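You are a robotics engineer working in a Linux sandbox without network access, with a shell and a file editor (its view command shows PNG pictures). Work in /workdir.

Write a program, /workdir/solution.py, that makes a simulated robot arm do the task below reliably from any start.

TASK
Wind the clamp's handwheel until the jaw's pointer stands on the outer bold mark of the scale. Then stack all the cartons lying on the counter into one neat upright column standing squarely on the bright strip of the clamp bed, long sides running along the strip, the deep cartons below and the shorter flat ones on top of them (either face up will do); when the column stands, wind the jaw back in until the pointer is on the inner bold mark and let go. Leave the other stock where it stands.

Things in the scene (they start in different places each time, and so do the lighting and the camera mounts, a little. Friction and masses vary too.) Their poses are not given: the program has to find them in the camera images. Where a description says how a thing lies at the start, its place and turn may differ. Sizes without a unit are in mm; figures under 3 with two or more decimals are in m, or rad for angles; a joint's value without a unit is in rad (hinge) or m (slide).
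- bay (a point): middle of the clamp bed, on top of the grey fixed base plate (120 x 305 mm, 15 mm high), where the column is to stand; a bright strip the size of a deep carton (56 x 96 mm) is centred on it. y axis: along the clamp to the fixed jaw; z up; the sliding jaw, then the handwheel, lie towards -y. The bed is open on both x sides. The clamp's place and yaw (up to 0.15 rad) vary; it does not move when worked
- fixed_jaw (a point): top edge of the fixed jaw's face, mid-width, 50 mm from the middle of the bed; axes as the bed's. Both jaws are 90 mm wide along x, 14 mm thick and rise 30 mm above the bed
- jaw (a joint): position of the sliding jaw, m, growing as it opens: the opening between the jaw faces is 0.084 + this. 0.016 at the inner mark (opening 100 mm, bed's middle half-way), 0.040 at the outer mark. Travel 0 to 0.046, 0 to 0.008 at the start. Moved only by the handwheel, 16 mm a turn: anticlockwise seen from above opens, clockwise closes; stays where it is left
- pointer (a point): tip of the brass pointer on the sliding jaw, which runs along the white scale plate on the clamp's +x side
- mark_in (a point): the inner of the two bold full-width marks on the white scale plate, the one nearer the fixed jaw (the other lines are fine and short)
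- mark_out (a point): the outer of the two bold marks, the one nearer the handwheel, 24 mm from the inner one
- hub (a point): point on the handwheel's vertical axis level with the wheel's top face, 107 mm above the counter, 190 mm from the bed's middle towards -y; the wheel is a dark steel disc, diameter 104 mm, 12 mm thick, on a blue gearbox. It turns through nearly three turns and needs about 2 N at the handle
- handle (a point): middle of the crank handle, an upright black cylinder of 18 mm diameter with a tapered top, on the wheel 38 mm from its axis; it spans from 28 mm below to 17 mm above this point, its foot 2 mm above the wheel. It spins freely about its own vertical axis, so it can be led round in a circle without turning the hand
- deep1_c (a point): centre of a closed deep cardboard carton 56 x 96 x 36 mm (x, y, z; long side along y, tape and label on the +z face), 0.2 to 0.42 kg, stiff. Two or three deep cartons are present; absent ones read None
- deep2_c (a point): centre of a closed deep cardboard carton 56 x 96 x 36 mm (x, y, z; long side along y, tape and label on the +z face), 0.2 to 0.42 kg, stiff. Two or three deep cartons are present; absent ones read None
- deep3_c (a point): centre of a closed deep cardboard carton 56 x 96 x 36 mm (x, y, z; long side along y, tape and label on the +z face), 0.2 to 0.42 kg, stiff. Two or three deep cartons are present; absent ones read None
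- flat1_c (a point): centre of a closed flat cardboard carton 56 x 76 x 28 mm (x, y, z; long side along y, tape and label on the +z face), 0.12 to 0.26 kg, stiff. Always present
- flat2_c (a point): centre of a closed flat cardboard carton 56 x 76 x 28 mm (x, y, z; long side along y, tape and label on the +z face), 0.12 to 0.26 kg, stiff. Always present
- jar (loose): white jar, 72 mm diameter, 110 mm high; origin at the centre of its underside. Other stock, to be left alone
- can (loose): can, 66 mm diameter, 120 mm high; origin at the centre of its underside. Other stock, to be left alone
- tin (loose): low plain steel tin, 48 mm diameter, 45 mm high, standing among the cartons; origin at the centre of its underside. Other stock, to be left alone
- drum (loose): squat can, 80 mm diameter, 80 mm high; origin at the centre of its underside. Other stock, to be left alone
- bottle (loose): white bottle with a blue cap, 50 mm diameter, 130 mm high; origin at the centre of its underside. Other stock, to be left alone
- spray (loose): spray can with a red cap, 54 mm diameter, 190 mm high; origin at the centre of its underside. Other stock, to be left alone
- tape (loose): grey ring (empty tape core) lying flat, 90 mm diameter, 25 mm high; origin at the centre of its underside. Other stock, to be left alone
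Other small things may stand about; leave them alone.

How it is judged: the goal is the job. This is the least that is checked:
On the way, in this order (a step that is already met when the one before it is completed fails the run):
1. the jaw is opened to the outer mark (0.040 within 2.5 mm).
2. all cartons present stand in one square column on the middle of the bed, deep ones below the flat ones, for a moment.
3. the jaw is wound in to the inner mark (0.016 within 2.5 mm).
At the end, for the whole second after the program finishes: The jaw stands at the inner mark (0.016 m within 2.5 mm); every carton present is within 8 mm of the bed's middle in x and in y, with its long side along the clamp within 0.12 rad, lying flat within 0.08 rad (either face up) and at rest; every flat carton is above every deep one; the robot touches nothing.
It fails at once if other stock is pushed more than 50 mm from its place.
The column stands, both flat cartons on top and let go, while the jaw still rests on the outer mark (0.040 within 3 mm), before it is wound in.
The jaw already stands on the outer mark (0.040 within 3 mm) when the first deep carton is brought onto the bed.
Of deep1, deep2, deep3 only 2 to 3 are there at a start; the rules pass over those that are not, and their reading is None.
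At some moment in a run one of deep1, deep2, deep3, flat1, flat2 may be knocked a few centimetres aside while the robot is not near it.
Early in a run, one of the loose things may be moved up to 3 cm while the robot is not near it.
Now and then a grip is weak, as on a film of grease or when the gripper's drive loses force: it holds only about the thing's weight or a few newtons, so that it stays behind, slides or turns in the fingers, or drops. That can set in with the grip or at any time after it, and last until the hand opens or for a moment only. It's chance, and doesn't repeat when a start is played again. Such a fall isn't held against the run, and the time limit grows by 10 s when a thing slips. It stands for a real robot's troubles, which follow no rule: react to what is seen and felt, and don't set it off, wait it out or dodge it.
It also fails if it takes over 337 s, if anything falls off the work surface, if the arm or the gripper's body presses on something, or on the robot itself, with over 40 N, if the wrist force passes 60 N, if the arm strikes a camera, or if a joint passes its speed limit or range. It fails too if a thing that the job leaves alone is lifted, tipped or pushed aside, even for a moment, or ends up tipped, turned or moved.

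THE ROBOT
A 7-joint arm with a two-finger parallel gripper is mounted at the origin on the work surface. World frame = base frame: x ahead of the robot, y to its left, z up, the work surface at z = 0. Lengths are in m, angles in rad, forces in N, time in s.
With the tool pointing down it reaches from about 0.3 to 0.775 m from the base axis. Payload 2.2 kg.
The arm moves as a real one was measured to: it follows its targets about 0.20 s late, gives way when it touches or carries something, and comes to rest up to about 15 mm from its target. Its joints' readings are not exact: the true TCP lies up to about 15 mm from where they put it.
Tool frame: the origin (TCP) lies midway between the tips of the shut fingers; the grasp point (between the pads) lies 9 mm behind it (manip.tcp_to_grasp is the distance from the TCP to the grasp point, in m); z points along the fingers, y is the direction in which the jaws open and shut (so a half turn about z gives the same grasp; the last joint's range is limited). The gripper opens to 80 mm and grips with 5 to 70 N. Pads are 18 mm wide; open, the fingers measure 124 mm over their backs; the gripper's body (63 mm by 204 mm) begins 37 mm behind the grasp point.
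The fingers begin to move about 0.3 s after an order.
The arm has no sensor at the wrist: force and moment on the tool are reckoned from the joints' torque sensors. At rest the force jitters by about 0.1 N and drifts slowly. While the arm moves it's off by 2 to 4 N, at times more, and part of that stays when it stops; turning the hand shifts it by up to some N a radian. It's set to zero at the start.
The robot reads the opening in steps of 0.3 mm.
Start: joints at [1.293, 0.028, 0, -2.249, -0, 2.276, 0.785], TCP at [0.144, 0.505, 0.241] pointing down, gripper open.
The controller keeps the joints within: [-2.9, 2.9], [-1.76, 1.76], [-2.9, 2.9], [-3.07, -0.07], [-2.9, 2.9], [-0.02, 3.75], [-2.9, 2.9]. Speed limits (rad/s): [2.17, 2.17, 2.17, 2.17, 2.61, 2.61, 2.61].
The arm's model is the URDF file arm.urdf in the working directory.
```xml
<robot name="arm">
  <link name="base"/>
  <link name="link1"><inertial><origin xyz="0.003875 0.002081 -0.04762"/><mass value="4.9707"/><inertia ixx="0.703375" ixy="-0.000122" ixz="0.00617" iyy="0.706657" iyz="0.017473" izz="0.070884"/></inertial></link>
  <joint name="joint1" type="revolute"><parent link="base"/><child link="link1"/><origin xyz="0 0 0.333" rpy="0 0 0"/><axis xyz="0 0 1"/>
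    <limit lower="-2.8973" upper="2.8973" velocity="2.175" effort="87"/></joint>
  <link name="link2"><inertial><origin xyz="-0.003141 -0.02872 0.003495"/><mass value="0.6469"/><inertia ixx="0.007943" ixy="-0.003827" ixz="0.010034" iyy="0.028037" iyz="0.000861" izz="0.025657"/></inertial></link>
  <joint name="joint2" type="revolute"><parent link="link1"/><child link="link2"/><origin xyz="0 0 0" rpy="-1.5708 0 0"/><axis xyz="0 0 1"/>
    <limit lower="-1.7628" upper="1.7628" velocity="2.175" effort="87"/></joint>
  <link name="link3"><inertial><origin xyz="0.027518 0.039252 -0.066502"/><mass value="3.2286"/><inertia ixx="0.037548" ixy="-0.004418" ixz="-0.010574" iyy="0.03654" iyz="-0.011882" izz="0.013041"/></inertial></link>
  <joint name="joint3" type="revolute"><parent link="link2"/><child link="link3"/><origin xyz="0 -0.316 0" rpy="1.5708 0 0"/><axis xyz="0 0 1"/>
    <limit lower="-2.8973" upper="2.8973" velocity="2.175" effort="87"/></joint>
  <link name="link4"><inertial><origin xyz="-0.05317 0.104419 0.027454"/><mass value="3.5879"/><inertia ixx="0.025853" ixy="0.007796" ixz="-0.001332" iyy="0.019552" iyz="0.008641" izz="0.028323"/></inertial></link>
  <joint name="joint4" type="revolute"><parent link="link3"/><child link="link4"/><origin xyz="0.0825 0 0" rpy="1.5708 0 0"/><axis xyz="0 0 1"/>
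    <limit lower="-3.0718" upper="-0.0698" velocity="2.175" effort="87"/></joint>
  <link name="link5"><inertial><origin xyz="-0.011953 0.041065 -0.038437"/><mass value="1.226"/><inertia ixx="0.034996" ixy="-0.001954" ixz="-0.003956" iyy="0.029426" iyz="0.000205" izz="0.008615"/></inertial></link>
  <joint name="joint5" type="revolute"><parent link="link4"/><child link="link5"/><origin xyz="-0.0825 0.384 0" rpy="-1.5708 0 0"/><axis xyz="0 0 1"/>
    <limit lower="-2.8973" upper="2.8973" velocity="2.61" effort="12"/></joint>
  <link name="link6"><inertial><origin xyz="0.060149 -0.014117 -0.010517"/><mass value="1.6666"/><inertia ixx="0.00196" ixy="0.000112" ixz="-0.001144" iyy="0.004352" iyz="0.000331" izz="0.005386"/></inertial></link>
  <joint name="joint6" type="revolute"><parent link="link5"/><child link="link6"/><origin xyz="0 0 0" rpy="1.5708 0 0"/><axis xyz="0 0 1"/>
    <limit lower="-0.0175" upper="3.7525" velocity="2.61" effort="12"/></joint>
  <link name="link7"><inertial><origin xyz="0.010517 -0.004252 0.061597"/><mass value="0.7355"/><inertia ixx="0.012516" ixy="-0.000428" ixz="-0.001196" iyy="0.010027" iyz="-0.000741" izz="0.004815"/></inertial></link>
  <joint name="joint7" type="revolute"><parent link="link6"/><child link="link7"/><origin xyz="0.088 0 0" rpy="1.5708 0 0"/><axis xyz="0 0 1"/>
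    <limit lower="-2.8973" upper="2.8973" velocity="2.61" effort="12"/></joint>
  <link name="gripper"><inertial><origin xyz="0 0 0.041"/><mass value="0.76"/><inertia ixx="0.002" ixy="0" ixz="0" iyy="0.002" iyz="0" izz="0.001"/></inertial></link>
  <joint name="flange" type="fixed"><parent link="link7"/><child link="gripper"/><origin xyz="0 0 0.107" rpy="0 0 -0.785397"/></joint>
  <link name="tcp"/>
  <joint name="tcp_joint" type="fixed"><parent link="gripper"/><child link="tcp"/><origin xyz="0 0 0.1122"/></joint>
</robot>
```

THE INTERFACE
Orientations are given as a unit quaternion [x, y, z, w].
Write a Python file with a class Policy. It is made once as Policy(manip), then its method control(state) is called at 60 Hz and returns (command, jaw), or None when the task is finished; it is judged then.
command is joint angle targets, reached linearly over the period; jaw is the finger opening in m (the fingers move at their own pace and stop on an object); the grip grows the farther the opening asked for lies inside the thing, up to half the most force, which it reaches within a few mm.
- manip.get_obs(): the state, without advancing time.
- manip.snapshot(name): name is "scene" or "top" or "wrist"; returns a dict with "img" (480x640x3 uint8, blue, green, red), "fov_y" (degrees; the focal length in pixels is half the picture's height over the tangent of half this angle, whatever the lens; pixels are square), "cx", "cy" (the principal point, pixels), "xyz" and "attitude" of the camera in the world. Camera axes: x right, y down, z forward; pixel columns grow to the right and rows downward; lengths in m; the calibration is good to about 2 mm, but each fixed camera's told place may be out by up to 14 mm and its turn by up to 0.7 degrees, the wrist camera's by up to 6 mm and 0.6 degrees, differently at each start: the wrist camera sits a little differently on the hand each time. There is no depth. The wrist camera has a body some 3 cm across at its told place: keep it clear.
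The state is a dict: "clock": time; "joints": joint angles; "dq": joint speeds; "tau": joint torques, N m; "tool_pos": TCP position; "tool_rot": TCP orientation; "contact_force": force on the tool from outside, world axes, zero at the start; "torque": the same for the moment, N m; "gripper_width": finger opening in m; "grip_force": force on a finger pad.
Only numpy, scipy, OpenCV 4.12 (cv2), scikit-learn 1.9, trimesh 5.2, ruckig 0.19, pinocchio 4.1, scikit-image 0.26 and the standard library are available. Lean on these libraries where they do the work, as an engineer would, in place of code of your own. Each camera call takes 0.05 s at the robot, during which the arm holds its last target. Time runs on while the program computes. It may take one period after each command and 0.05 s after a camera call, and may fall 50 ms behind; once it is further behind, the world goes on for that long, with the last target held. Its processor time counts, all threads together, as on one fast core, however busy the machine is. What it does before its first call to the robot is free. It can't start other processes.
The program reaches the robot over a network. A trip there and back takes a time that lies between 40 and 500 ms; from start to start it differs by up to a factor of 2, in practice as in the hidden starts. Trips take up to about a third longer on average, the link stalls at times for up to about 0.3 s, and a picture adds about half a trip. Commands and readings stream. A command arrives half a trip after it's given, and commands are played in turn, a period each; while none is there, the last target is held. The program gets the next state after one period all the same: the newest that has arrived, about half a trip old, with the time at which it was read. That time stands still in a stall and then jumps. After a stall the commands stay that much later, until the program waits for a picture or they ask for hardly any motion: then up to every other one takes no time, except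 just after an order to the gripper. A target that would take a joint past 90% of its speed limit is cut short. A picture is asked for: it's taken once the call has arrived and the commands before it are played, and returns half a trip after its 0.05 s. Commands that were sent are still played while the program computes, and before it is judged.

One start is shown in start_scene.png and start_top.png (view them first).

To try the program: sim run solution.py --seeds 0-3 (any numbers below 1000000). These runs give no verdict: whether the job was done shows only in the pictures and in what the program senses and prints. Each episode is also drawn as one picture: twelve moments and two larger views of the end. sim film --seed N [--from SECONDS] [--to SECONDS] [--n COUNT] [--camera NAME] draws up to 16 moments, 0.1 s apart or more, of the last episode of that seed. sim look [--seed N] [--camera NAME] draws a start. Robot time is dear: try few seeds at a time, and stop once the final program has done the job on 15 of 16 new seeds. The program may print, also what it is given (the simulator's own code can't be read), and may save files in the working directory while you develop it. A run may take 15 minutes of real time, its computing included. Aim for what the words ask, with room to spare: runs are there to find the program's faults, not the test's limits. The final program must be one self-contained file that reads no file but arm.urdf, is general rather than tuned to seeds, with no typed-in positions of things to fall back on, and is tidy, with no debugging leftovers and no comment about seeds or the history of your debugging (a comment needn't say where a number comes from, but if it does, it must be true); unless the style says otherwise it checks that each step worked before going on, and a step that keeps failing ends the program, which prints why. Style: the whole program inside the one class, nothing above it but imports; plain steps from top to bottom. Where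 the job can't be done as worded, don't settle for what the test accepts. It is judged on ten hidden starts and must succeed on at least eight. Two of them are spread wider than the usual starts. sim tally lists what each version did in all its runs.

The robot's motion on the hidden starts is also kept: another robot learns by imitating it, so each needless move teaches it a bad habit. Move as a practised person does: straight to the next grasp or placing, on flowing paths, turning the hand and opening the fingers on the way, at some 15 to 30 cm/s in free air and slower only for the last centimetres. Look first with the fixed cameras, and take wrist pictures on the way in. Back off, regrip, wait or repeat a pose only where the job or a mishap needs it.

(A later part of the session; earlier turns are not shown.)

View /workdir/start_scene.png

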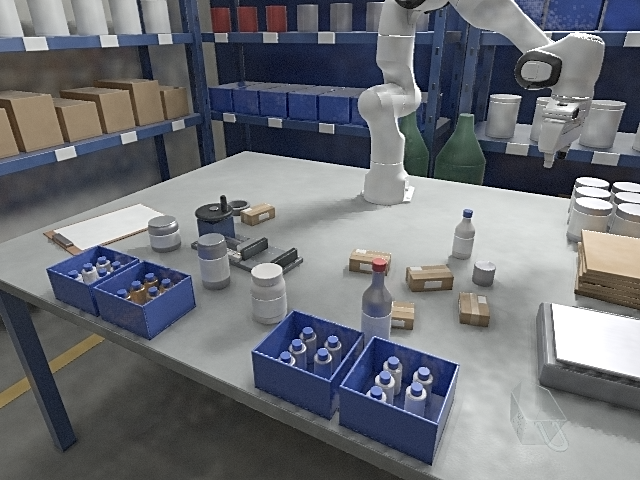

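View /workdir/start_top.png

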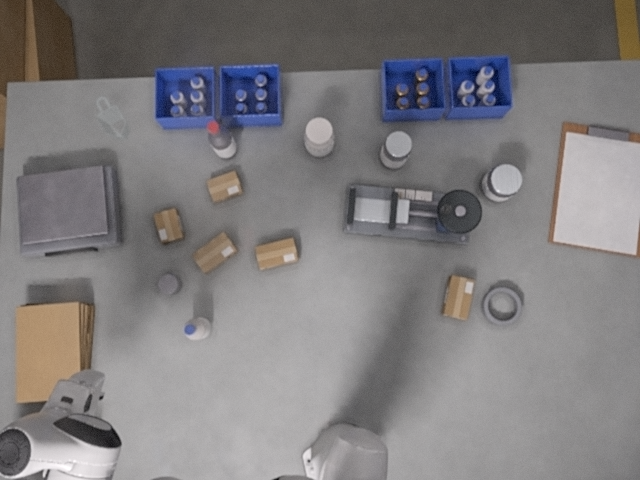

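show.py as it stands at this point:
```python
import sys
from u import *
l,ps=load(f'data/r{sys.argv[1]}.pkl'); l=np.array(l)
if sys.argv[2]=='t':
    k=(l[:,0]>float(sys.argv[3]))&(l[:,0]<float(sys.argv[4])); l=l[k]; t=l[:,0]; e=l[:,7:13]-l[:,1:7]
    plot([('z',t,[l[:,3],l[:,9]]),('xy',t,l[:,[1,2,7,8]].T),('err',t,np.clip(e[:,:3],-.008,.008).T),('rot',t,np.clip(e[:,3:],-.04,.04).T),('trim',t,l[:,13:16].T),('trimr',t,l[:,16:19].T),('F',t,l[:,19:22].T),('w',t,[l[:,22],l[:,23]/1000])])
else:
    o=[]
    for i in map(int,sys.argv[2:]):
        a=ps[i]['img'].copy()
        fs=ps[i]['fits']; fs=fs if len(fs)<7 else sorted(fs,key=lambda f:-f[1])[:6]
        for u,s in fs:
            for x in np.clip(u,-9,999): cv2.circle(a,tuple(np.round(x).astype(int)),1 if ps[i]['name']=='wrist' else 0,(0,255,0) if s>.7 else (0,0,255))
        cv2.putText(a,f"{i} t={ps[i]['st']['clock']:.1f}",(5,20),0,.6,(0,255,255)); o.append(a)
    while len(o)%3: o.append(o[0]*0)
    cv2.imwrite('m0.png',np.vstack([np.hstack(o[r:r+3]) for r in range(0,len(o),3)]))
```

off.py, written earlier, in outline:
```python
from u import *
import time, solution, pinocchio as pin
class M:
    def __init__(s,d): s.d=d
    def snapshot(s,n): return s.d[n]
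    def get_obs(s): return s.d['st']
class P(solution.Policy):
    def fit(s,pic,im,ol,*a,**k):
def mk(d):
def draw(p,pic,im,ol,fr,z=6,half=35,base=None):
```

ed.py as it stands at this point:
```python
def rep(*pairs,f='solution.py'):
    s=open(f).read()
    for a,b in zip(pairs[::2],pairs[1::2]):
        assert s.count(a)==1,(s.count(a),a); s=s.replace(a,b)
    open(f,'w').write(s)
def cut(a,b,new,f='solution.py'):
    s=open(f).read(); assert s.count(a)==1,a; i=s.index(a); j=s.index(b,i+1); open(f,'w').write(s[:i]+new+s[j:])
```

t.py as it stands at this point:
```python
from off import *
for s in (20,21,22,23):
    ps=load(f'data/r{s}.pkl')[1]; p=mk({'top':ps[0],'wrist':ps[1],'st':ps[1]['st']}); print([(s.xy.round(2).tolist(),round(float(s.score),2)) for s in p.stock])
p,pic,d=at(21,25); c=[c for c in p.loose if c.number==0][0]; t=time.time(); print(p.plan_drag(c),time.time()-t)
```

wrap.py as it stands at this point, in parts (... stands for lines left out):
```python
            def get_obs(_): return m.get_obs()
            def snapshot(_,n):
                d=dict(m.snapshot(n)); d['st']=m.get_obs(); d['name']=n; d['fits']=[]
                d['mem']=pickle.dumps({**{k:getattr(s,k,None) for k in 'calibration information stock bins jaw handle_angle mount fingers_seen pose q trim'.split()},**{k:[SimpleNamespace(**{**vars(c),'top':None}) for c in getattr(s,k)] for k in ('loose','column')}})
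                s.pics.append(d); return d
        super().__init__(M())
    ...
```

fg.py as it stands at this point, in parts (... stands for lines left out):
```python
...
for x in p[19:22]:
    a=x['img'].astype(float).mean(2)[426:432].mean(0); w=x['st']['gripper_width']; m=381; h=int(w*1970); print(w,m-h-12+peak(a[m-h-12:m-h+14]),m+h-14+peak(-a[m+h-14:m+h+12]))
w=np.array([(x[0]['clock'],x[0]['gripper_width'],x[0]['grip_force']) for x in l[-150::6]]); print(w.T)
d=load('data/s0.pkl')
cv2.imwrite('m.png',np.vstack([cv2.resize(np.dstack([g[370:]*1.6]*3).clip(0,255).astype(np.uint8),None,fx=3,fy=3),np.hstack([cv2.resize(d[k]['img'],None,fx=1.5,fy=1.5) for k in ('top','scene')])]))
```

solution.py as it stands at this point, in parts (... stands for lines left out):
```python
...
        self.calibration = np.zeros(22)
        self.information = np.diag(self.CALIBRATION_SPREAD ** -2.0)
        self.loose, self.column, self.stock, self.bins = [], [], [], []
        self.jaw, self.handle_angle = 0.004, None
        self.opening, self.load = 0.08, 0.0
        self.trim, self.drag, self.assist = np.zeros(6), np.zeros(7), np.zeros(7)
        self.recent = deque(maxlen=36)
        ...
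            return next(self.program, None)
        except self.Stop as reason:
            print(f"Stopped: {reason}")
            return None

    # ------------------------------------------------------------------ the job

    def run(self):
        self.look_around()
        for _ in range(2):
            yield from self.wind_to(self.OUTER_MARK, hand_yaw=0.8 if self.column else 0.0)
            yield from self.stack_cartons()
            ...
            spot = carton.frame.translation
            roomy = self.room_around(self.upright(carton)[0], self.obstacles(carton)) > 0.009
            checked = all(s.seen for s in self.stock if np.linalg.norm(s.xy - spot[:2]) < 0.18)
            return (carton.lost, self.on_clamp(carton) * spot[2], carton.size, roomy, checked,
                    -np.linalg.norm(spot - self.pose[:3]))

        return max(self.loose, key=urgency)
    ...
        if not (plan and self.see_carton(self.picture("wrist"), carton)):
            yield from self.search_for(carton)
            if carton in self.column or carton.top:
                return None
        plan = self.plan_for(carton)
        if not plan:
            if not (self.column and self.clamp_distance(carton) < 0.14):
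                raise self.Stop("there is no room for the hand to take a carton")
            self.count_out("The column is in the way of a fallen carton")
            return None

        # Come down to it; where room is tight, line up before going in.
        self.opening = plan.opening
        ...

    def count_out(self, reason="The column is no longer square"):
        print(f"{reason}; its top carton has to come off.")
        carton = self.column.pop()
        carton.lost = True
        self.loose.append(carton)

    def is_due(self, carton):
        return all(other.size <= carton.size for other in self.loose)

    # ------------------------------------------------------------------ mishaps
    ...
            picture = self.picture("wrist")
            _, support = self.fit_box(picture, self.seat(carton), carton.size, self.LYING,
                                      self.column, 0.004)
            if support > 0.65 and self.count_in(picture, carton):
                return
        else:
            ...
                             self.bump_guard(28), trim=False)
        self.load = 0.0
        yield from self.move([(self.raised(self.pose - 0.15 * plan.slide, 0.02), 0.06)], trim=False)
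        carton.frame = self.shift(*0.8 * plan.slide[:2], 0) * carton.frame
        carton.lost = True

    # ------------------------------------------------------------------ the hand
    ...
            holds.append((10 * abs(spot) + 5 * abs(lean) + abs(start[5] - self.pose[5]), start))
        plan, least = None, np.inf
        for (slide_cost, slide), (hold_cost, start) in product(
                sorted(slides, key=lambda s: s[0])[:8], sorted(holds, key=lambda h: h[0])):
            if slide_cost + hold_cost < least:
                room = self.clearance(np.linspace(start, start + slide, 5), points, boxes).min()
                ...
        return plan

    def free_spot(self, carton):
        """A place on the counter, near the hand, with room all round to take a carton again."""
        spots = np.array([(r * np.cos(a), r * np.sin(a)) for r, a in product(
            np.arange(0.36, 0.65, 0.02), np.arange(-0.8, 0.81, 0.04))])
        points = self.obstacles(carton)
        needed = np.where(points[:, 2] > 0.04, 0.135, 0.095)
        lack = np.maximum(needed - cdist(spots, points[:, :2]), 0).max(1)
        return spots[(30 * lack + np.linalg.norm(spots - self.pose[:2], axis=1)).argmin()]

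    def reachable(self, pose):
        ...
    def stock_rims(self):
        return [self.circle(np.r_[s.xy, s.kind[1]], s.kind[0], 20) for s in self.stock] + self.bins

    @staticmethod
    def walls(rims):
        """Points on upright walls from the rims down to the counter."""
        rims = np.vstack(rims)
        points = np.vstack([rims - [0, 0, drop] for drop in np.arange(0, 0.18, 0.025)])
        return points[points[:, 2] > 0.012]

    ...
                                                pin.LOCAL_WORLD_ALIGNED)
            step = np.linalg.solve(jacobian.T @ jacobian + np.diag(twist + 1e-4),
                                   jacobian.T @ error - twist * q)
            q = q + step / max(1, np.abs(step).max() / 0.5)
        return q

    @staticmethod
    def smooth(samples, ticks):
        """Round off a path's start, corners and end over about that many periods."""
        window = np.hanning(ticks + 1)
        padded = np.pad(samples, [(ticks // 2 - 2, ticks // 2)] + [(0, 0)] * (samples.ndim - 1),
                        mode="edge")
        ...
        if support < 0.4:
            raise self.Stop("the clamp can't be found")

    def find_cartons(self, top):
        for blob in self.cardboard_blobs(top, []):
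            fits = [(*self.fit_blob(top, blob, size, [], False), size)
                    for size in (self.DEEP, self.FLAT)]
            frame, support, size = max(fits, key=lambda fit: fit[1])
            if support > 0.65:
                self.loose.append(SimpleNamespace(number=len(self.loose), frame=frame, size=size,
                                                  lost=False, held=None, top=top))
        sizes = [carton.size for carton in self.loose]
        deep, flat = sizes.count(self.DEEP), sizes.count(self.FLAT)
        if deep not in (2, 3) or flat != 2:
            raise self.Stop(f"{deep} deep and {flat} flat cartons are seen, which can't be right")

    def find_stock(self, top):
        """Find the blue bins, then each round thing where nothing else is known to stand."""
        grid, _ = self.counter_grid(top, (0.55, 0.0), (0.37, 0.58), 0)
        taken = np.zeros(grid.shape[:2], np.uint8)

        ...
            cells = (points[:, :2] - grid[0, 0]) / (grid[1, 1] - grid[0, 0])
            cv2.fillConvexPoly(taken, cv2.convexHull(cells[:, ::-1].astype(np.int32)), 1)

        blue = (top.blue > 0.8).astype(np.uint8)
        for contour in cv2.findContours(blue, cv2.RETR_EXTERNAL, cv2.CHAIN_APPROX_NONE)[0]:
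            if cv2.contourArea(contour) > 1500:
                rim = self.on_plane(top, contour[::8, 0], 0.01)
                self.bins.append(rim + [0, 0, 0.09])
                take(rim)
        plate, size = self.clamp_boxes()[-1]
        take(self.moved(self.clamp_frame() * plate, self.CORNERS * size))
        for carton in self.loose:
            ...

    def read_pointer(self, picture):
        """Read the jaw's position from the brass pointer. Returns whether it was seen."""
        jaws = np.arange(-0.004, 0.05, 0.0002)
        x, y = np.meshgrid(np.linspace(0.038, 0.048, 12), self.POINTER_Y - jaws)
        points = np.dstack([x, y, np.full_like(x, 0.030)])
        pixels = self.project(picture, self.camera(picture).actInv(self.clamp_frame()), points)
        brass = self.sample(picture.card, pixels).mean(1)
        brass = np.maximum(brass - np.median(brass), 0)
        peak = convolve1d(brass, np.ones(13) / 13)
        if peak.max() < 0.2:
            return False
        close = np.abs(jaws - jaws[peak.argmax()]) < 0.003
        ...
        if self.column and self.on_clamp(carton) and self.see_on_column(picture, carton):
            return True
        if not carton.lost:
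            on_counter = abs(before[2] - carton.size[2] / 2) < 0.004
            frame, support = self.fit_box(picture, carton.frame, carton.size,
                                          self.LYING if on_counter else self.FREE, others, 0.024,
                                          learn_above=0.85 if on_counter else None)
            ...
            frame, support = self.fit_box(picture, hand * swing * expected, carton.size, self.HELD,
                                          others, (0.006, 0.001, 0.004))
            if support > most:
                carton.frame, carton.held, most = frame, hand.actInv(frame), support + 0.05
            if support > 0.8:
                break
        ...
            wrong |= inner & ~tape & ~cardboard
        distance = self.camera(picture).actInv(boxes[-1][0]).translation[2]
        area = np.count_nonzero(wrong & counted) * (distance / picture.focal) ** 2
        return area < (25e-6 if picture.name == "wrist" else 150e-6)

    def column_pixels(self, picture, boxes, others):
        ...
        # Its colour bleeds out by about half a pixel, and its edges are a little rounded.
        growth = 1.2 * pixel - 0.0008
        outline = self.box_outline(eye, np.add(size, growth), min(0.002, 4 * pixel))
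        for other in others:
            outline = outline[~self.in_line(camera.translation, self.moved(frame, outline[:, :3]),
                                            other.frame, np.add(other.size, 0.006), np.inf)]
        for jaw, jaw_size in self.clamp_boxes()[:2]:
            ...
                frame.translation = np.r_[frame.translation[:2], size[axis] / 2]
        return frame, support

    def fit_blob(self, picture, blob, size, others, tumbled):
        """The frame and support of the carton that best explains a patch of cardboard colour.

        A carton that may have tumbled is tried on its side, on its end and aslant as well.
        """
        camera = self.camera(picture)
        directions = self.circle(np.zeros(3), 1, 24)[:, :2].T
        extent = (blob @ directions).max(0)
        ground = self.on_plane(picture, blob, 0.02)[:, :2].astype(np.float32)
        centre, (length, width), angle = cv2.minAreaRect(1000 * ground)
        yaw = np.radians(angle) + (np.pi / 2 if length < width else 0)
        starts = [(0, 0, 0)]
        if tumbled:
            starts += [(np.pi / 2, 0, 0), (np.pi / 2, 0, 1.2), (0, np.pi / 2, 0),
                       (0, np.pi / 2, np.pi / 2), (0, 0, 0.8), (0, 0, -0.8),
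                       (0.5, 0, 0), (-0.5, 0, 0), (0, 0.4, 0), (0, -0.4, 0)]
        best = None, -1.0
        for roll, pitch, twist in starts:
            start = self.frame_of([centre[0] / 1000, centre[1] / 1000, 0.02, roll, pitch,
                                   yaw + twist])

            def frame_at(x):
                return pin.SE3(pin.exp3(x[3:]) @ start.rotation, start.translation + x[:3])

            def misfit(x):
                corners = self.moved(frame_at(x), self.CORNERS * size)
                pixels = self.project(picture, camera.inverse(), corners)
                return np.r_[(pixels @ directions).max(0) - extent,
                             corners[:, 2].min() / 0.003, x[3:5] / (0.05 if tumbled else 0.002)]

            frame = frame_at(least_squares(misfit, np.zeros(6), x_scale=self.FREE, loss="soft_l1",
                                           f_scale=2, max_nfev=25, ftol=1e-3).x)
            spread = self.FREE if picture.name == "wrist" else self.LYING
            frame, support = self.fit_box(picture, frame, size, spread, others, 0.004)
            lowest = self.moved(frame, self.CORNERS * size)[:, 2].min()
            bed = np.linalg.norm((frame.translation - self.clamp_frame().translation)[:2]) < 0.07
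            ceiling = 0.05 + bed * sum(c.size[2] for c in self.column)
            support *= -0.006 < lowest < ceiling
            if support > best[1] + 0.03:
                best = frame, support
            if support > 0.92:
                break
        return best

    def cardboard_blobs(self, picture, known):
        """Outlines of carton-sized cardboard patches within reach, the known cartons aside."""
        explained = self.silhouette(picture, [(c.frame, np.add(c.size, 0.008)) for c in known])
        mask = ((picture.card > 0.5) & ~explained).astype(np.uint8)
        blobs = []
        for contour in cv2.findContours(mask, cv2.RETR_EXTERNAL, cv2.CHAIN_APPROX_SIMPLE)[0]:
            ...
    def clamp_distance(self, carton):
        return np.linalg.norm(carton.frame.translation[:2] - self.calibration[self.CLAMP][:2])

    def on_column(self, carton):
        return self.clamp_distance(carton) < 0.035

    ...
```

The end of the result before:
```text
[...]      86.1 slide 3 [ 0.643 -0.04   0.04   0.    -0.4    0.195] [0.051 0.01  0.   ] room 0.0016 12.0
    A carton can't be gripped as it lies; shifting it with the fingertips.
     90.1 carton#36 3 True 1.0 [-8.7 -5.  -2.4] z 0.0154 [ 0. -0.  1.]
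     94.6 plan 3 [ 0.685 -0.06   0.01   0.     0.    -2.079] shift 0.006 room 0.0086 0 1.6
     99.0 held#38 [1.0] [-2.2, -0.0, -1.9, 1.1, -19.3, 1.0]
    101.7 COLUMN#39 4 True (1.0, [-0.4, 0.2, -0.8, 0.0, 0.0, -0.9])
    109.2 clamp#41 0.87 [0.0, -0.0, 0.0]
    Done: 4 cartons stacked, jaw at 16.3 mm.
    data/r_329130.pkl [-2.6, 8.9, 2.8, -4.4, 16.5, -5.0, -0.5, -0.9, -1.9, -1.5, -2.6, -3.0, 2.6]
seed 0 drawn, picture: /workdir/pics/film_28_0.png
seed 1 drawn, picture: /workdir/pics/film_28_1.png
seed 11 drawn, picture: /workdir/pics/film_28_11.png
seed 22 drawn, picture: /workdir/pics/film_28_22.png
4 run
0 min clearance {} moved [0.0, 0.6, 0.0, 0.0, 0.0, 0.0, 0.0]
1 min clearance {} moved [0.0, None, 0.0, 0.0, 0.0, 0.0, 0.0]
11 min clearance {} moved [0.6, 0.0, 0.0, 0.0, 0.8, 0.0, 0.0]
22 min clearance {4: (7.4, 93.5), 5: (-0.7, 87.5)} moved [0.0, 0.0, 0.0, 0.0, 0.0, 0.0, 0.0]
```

```bash
cd /workdir; python show.py 0 24 37 41 43 39 45; mv m0.png a.png; python show.py 11 35 36 38; mv m0.png b.png;  python show.py 22 22 29 32 33 35 36; python -c "
from off import *
cv2.imwrite('m0.png',np.vstack([cv2.imread(f) for f in ('a.png','b.png','m0.png')]))
o=[np.dstack([(at(s,i)[1].card*180).astype(np.uint8)]*3) for s,i in ((11,36),(11,38),(22,22),(0,43),(0,24),(1,34))]
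cv2.imwrite('m1.png',np.vstack([np.hstack(o[:3]),np.hstack(o[3:])]))"
```

View /workdir/m0.png

View /workdir/m1.png

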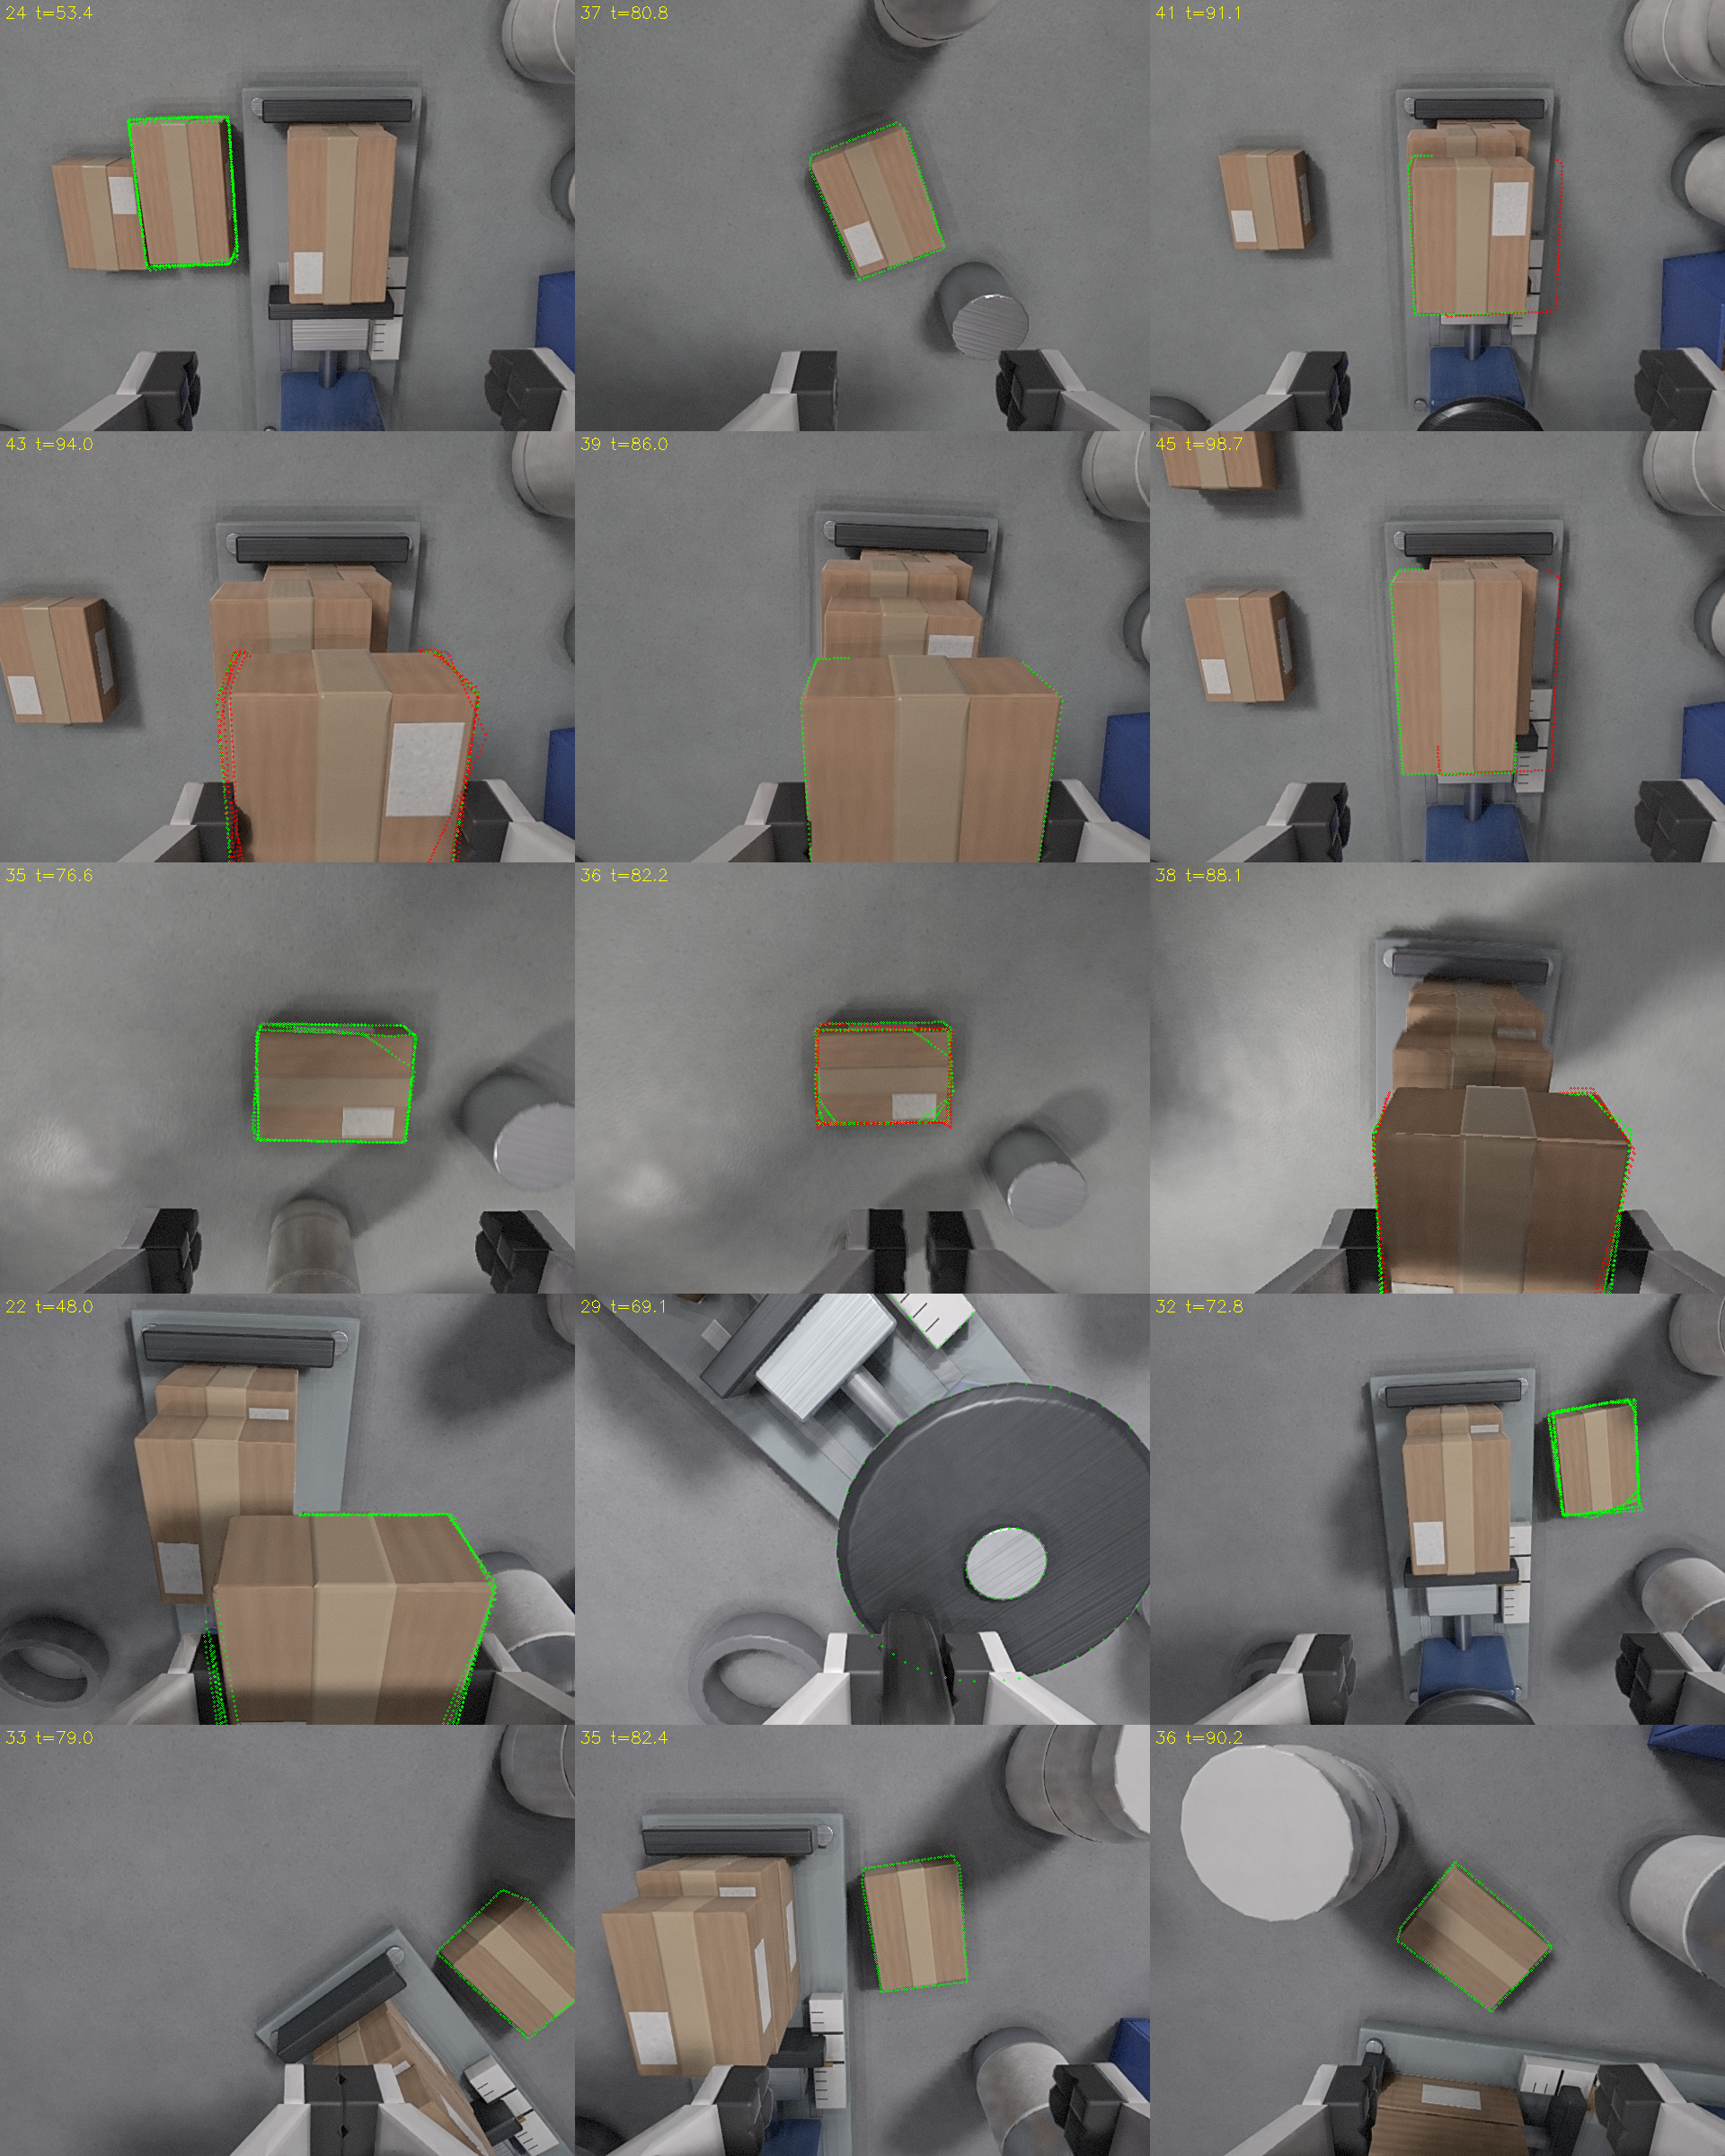

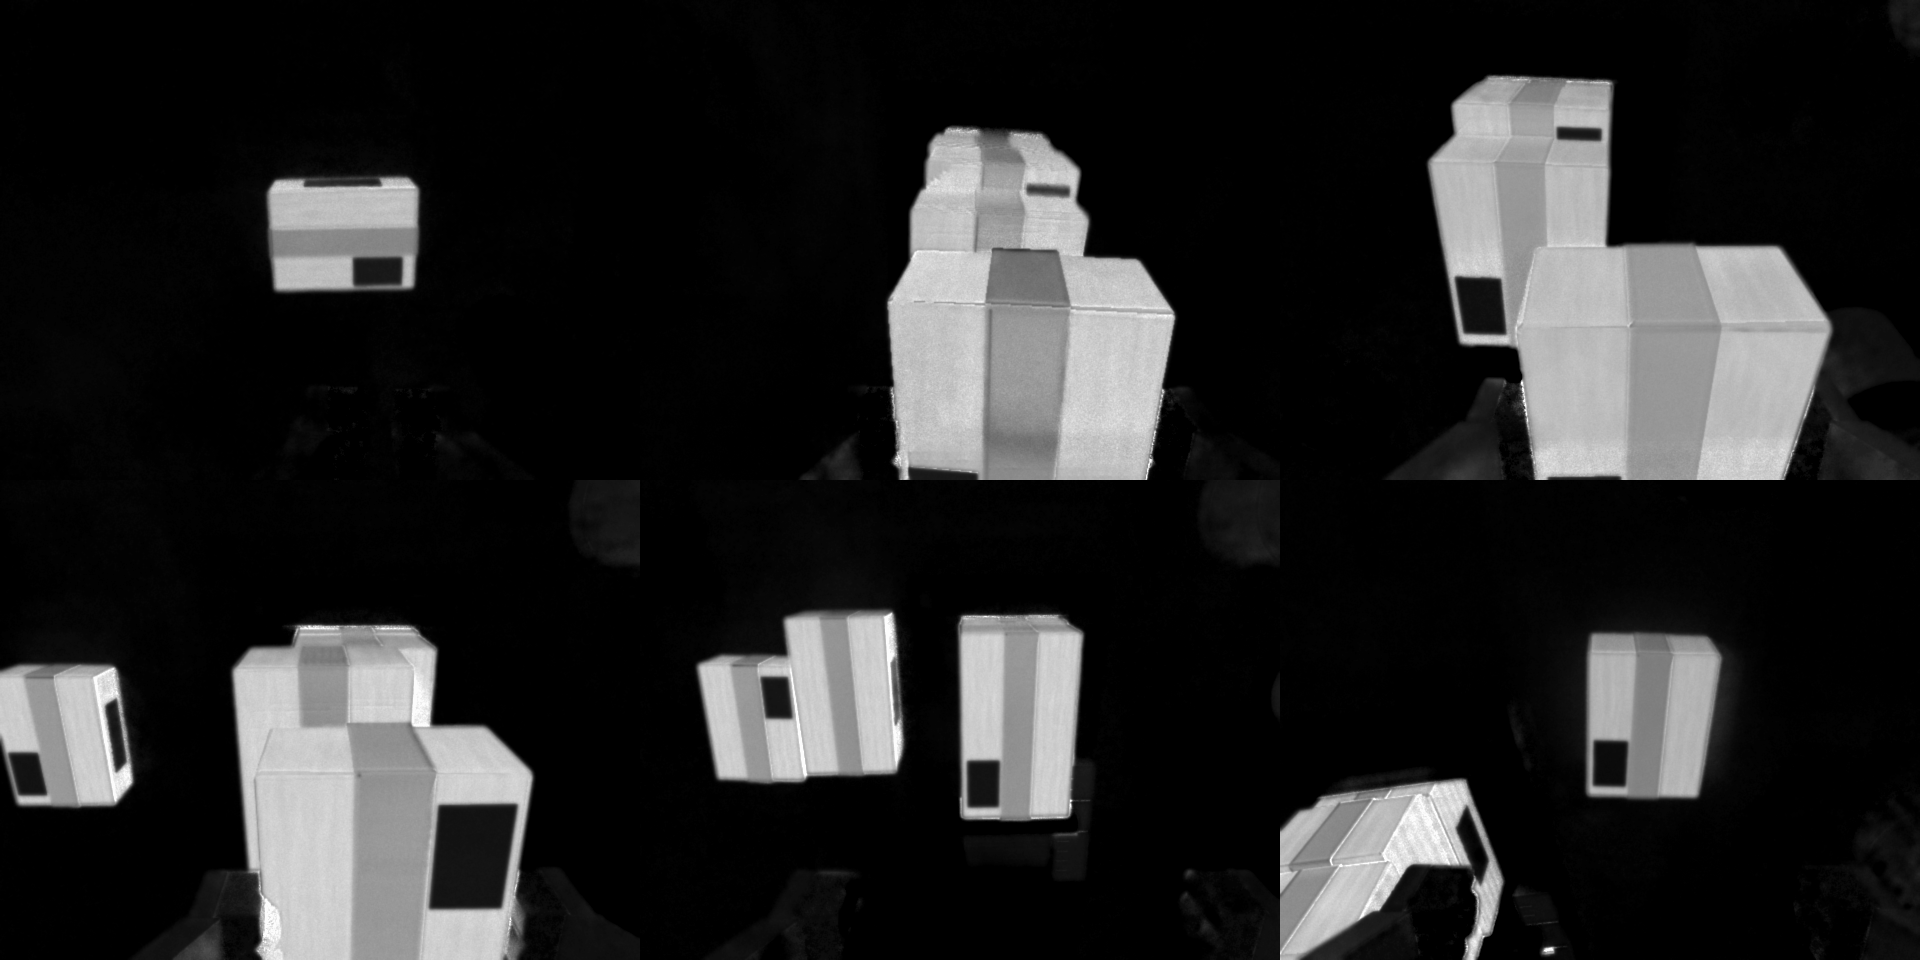

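```bash
cd /workdir; python - <<'E'
from ed import *
cut("    def fit_blob","    def cardboard_blobs",'''    def fit_blob(self, picture, blob, size, others, tumbled):
        """The frame and support of the carton that best explains a patch of cardboard colour.

        A carton that may have tumbled is tried on its side, on its end and aslant as well.
        """
        view = self.camera(picture).inverse()
        directions = self.circle(np.zeros(3), 1, 24)[:, :2].T
        extent = (blob @ directions).max(0)
        ground = self.on_plane(picture, blob, 0.02)[:, :2].astype(np.float32)
        centre, (length, width), angle = cv2.minAreaRect(1000 * ground)
        yaw = np.radians(angle) + (np.pi / 2 if length < width else 0)
        starts = [(True, 0, 0, 0)]  # resting on the counter, roll, pitch, turn
        if tumbled:
            starts = [(True, roll, pitch, turn) for turn, (roll, pitch) in product(
                (0, np.pi / 2, 0.7, -0.7), [(0, 0), (np.pi / 2, 0), (0, np.pi / 2)])]
        if tumbled and picture.name == "wrist":
            starts += [(False, roll, pitch, 0) for roll, pitch in [
                (0, 0), (0.4, 0), (-0.4, 0), (0, 0.4), (0, -0.4), (1.2, 0), (-1.2, 0), (0, 1),
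                (0, -1)]]
        best, most = (None, 0.0), 0.0
        for resting, roll, pitch, turn in starts:
            start = self.frame_of([*np.divide(centre, 1000), 0.02, roll, pitch, yaw + turn])
            free = np.array([1, 1, 1, not resting, not resting, 1])

            def frame_at(x):
                return pin.SE3(pin.exp3((x * free)[3:]) @ start.rotation, start.translation + x[:3])

            def misfit(x):
                corners = self.moved(frame_at(x), self.CORNERS * size)
                return np.r_[(self.project(picture, view, corners) @ directions).max(0) - extent,
                             corners[:, 2].min() / (0.0001 if resting else 0.003), x[3:5] / 0.05]

            frame = frame_at(least_squares(misfit, np.zeros(6), x_scale=self.FREE, loss="soft_l1",
                                           f_scale=2, max_nfev=25, ftol=1e-3).x)
            frame, support = self.fit_box(picture, frame, size,
                                          self.LYING if resting else self.FREE, others, 0.004)
            # Only the clamp or the column can hold a carton clear of the counter.
            lowest = self.moved(frame, self.CORNERS * size)[:, 2].min()
            x, y, _ = np.abs(self.clamp_frame().actInv(frame.translation))
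            ceiling = max(0.05, self.column_top() * (y < 0.06)) if x < 0.06 and y < 0.15 else 0.01
            merit = support + 0.1 * resting
            if -0.01 < lowest < ceiling + 0.005 and merit > most + 0.03:
                best, most = (frame, support), merit
            if most > 0.97:
                break
        return best

''')
cut("    def find_cartons","    def find_stock",'''    def find_cartons(self, top):
        """Of the carton-like patches, the two that look flattest are the flat cartons."""
        fits = [{size: self.fit_blob(top, blob, size, [], False) for size in (self.DEEP, self.FLAT)}
                for blob in self.cardboard_blobs(top, [])]
        fits = [fit for fit in fits if max(support for _, support in fit.values()) > 0.6]
        if len(fits) not in (4, 5):
            raise self.Stop(f"{len(fits)} cartons are seen where there should be four or five")
        fits.sort(key=lambda fit: fit[self.DEEP][1] - fit[self.FLAT][1])
        for number, fit in enumerate(fits):
            size = self.FLAT if number < 2 else self.DEEP
            # held: its frame in the hand; top: the top picture that its frame comes from, if any;
            # doubts: how often the column has failed its check with this carton on top.
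            self.loose.append(SimpleNamespace(number=number, size=size, frame=fit[size][0],
                                              lost=False, held=None, top=top, doubts=0))

''')
cut("        blue = (top.blue > 0.8)","        plate, size =",'''        for colour in (top.blue, top.card):
            mask = (colour > 0.8).astype(np.uint8)
            for contour in cv2.findContours(mask, cv2.RETR_EXTERNAL, cv2.CHAIN_APPROX_NONE)[0]:
                x, y, width, height = cv2.boundingRect(contour)
                if mask[y:y + height, x:x + width].sum() > max(2000, 0.4 * width * height):
                    rim = self.on_plane(top, contour[::8, 0], 0.01)
                    self.bulky.append(rim + [0, 0, 0.09])
                    take(rim)
''')
s=open('solution.py').read().replace('self.bins','self.bulky'); open('solution.py','w').write(s)
s=open('wrap.py').read().replace('stock bins','stock bulky stuck'); open('wrap.py','w').write(s)
rep("Find the blue bins, then each round thing where nothing else is known to stand.","Find the blue bins and the pile of cardboard, then the round things in between.",
"        for other in others:\n            outline","""        if 0 < abs(eye[1]) - size[1] / 2 < 0.25 * np.linalg.norm(eye):
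            # A long side seen at a glancing angle shows no cardboard next to its white label.
            outline = outline[(outline[:, 1] * eye[1] < 0) | (abs(outline[:, 0]) > 0.28 * size[0])]
        for other in others:
            outline""",
"""self.shift(*0.8 * plan.slide[:2], 0) * carton.frame
        carton.lost = True""","""self.shift(*0.85 * plan.slide[:2], 0) * carton.frame
        carton.lost = not self.on_counter(carton)""",
"            on_counter = abs(before[2] - carton.size[2] / 2) < 0.004\n","            on_counter = self.on_counter(carton)\n",
"    def on_column(self","""    @staticmethod
    def on_counter(carton):
        return abs(carton.frame.translation[2] - carton.size[2] / 2) < 0.005

    def on_column(self""",
"        return spots[(30","        lack += np.maximum(0.22 - cdist(spots, [self.calibration[self.CLAMP][:2]])[:, 0], 0)\n        return spots[(30",
"A place on the counter, near the hand, with room all round to take a carton again.","A place near the hand, away from the column, with room to take a carton again.",
"""        if not plan:
            if not (self.column and self.clamp_distance(carton) < 0.14):
                raise self.Stop("there is no room for the hand to take a carton")
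            self.count_out("The column is in the way of a fallen carton")
            return None
""","""        beside_column = self.column and 0.035 < self.clamp_distance(carton) < 0.14
        if beside_column and not (plan and plan.room > 0.004):
            self.count_out("The column is in the way of a fallen carton")
            self.stuck = carton
            return None
        if not plan:
            raise self.Stop("there is no room for the hand to take a carton")
""",
"""            return None
        return plan

    def place""","""            return None
        carton.doubts = 0
        if carton is self.stuck:
            self.stuck = None
        return plan

    def place""",
"""        return all(other.size <= carton.size for other in self.loose)""",'''        """Whether a carton may go onto the column now."""
        return self.stuck in (None, carton) and all(c.size <= carton.size for c in self.loose)''',
"""self.on_clamp(carton) * spot[2], carton.size, roomy, checked,
                    -np""","""self.on_clamp(carton) * spot[2], carton is self.stuck,
                    carton.size, roomy, checked, -np""",
"        self.jaw, self.handle_angle = 0.004, None\n","        self.stuck = None  # a fallen carton for which the column is being taken down\n        self.jaw, self.handle_angle = 0.004, None\n",
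"        carton = self.column.pop()\n        carton.lost = True\n","        carton = self.column.pop()\n        carton.lost = True\n        carton.doubts += 1\n",
"if support > 0.65 and self.count_in","if support > 0.65 and carton.doubts < 2 and self.count_in",
"key=lambda s: s[0])[:8]","key=lambda s: s[0])[:20]",
"hand.actInv(frame), support + 0.05","hand.actInv(frame), support + 0.1",
"            q = q + step / max(1, np.abs(step).max() / 0.5)\n","            q = q + step / max(1, np.abs(step).max() / 0.5)\n            q[3] = min(q[3], -0.65)  # the elbow never quite straightens\n",
"""        peak = convolve1d(brass, np.ones(13) / 13)
        if peak.max() < 0.2:""","""        smoothed = convolve1d(brass, np.ones(11) / 11)
        peak = smoothed - np.maximum(np.roll(smoothed, 20), np.roll(smoothed, -20))
        if peak.max() < 0.15:""",
"np.arange(-0.004, 0.05, 0.0002)","np.arange(-0.005, 0.051, 0.0002)")
E
cat > t.py <<'E'
from off import *
d=load('data/s0.pkl')
for a,b in (((91,165),(543,308)),((60,303),(575,231))):
    print(min((np.linalg.norm(back(d['top'],a,z)-back(d['scene'],b,z)),z) for z in np.arange(0,.2,.002)),back(d['top'],a,.05))
print(min((np.linalg.norm(back(d['top'],(92,232),z)-back(d['scene'],(543,308),z)),z) for z in np.arange(0,.2,.002)),back(d['top'],(92,232),.05))
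for s,i,n in ((0,24,0),(0,25,0),(0,37,1),(11,35,2),(11,36,2),(22,32,3),(22,33,3),(22,35,3),(21,24,0),(11,14,3),(1,19,3),(0,41,4)):
    p,pic,d=at(s,i); c=[c for c in p.loose if c.number==n][0]; t=time.time(); r=p.see_carton(pic,c); print(s,i,r,max(p.sup),len(p.sup),p.pose_of(c.frame,0),'%.2f'%(time.time()-t))
    if s==21:
        for k in range(3): print(p.plan_for(c)); p.column=p.column[:-1]
E
cat > area.py <<'E'
import sys,re,off,solution
from off import *
src=open('solution.py').read().replace("        return area < (","        self.area = area\n        return area < (").replace("        if peak.max() < 0.15:","        self.pk = peak.max()\n        if peak.max() < 0.15:"); ns={}; exec(src,ns); P.column_stands=ns['Policy'].column_stands; P.read_pointer=ns['Policy'].read_pointer
blocks={re.match(r'seed (\d+)',b)[1]:b for b in re.split(r'(?m)^(?=seed \d+:)',open('all.txt').read()) if b.startswith('seed')}
for s in sys.argv[1:]:
    b=blocks[s]; o=[]; h=[]; pk=[]
    for i in re.findall(r'COLUMN#(\d+) \d \w+ \(',b):
        p,pic,d=at(s,int(i))
        if p.loose: c=min(p.loose,key=p.clamp_distance); p.area=-1e-6; p.count_in(pic,c); o.append(round(p.area*1e6))
    for n,i in re.findall(r'plan (\d) .*\n.*held#(\d+)',b):
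        p,pic,d=at(s,int(i)); c=[c for c in p.loose if c.number==int(n)][0]
        if p.column and p.see_held(pic,c): p.column_stands(pic,p.column,c); h.append(round(p.area*1e6))
    for i in re.findall(r'clamp#(\d+).*\n.*pointer',b):
        p,pic,d=at(s,int(i)); p.see_clamp(pic,.03); p.read_pointer(pic); pk.append(round(float(p.pk),2))
    p,pic,d=at(s,-1); p.column_stands(pic,p.column); print(s,'release',o,'hover',h,'end',round(p.area*1e6),'pointer',pk)
E
export OMP_NUM_THREADS=1; python t.py; python area.py 0 1 2 8 11 20 21 22 23; python off.py | grep -E "^[0-9]" | cut -c1-90
```

```text
(np.float64(0.02077081972468076), np.float64(0.168)) [0.7153 0.562  0.05  ]
(np.float64(0.015572127651630843), np.float64(0.18)) [0.3843 0.6204 0.05  ]
(np.float64(0.00906709762669837), np.float64(0.082)) [0.5512 0.5527 0.05  ]
0 24 True 0.89 2 [ 0.5455 -0.0134  0.0203  0.      0.      1.4134] 0.19
0 25 True 0.93 1 [ 0.5654  0.1081  0.0168  0.     -0.      1.425 ] 0.03
0 37 True 1.0 1 [ 0.423   0.2646  0.0157 -0.      0.      2.9613] 0.04
11 35 True 0.88 1 [ 0.4673  0.3204  0.0134  0.     -0.      3.0083] 0.03
11 36 True 0.89 1 [ 0.4731  0.3649  0.0153 -0.      0.      3.0404] 0.04
22 32 True 1.0 2 [ 0.6476 -0.0616  0.0134 -0.     -0.      1.7541] 0.24
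22 33 True 0.98 1 [ 0.6466 -0.0606  0.0144 -0.      0.      1.7575] 0.04
22 35 True 1.0 1 [ 0.6473 -0.0605  0.0164  0.      0.      1.7562] 0.04
21 24 True 0.91 22 [ 0.6874 -0.146   0.0285  0.54    0.0245  1.3773] 1.14
None
None
None
11 14 True 0.87 21 [0.4311 0.046  0.0333 0.     0.     1.5308] 0.95
1 19 True 0.9 1 [ 0.4131  0.0913  0.0681 -0.      0.      2.007 ] 0.10
0 41 True 0.78 1 [ 0.6306 -0.0265  0.1375  0.     -0.      1.4262] 0.20
0 release [0, 0, 0, 0, 0, 0, 0] hover [0, 0, 714, 0, 0, 633, 536, 0, 0, 0] end 0 pointer [0.85, 1.1, 0.84, 1.1]
1 release [0, 0, 0, 0, 0] hover [0, 1866, 0, 0, 0, 0] end 0 pointer [0.71, 0.99, 0.73, 1.06]
2 release [71, 126, 0, 0, 0, 0, 0] hover [0, 0, 0, 0] end 0 pointer [0.88, 1.03, 0.87, 1.13]
8 release [58, 0, 0, 0, 0, 0] hover [0, 0, 0, 0] end 0 pointer [0.86, 1.06, 0.77, 1.02]
11 release [0, 0, 0, 0, 0] hover [487, 0, 0, 0, 0] end 0 pointer [0.72, 1.09, 0.61, 1.1]
20 release [0, 0, 0, 0] hover [0, 0, 0] end 0 pointer [0.9, 1.09, 0.83, 1.1]
21 release [0, 0, 0] hover [0, 0, 866] end 0 pointer [0.85, 1.01]
22 release [0, 0, 0, 0, 0] hover [0, 0, 0, 0] end 0 pointer [0.85, 1.03, 0.88, 1.1, 0.9, 0.02, 0.82, 0.84, 1.09]
23 release [0, 0, 0, 0, 0] hover [0, 0, 0, 0] end 0 pointer [0.88, 1.05, 0.8, 1.11]
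0 t0.79 [1.0, 0.99, 0.75, 0.64, 0.78, 1.0, 0.7, 0.97, 0.74, 0.64, 0.98, 1.0] [ 0.6533 -0.0
1 t0.96 [0.94, 0.96, 0.71, 0.59, 0.97, 0.99, 0.76, 0.96, 0.74, 0.63, 1.0, 1.0] [0.4213 0.0
2 t0.94 [0.99, 1.0, 0.71, 0.61, 0.97, 0.55, 0.91, 0.91, 0.66, 0.88, 0.71, 0.99] [ 0.6327 -
3 t0.88 [0.98, 0.99, 0.78, 0.86, 0.67, 0.51, 0.79, 0.55, 0.84, 1.0] [ 0.566  -0.1333  0.02
4 t0.87 [0.97, 0.54, 0.88, 0.46, 0.81, 0.85, 0.69, 0.97, 0.77, 1.0] [ 0.4533  0.074  -0.12
5 t0.91 [1.0, 0.64, 0.98, 0.91, 0.68, 0.96, 0.7, 0.98, 0.73, 0.62, 1.0, 1.0] [ 0.4528  0.1
6 t0.93 [0.99, 0.5, 0.93, 0.98, 0.72, 0.97, 0.73, 0.61, 0.99, 0.98, 0.75, 1.0] [ 0.5459 -0
7 t0.91 [0.95, 0.91, 0.73, 0.52, 0.93, 0.73, 0.61, 0.48, 0.77, 0.96, 0.74, 1.0] [ 0.52   -
8 t0.87 [1.0, 0.79, 0.75, 1.0, 0.73, 0.6, 0.99, 0.62, 0.96, 0.97, 0.76, 1.0] [ 0.6189 -0.0
9 t0.93 [1.0, 0.6, 0.97, 0.61, 0.98, 0.96, 0.67, 0.95, 0.76, 0.99, 0.72, 1.0] [0.5352 0.03
10 t0.94 [1.0, 0.98, 0.76, 0.98, 0.79, 0.59, 0.97, 0.95, 0.76, 0.58, 0.95, 1.0] [ 0.6198 -
11 t0.94 [0.96, 0.61, 1.0, 0.93, 0.74, 0.62, 1.0, 0.84, 0.73, 0.99, 0.69, 1.0] [ 0.4368  0
12 t0.90 [0.92, 1.0, 0.71, 0.99, 0.72, 0.96, 0.62, 0.64, 0.99, 0.62, 0.95, 1.0] [ 0.5238  
13 t0.91 [1.0, 0.94, 0.74, 0.5, 0.71, 0.9, 0.69, 0.62, 0.98, 0.89, 0.67, 1.0] [ 0.6851  0.
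14 t0.87 [1.0, 0.93, 0.68, 0.99, 0.77, 0.99, 0.74, 0.68, 0.99, 0.6, 0.94, 1.0] [0.6265 0.0
```

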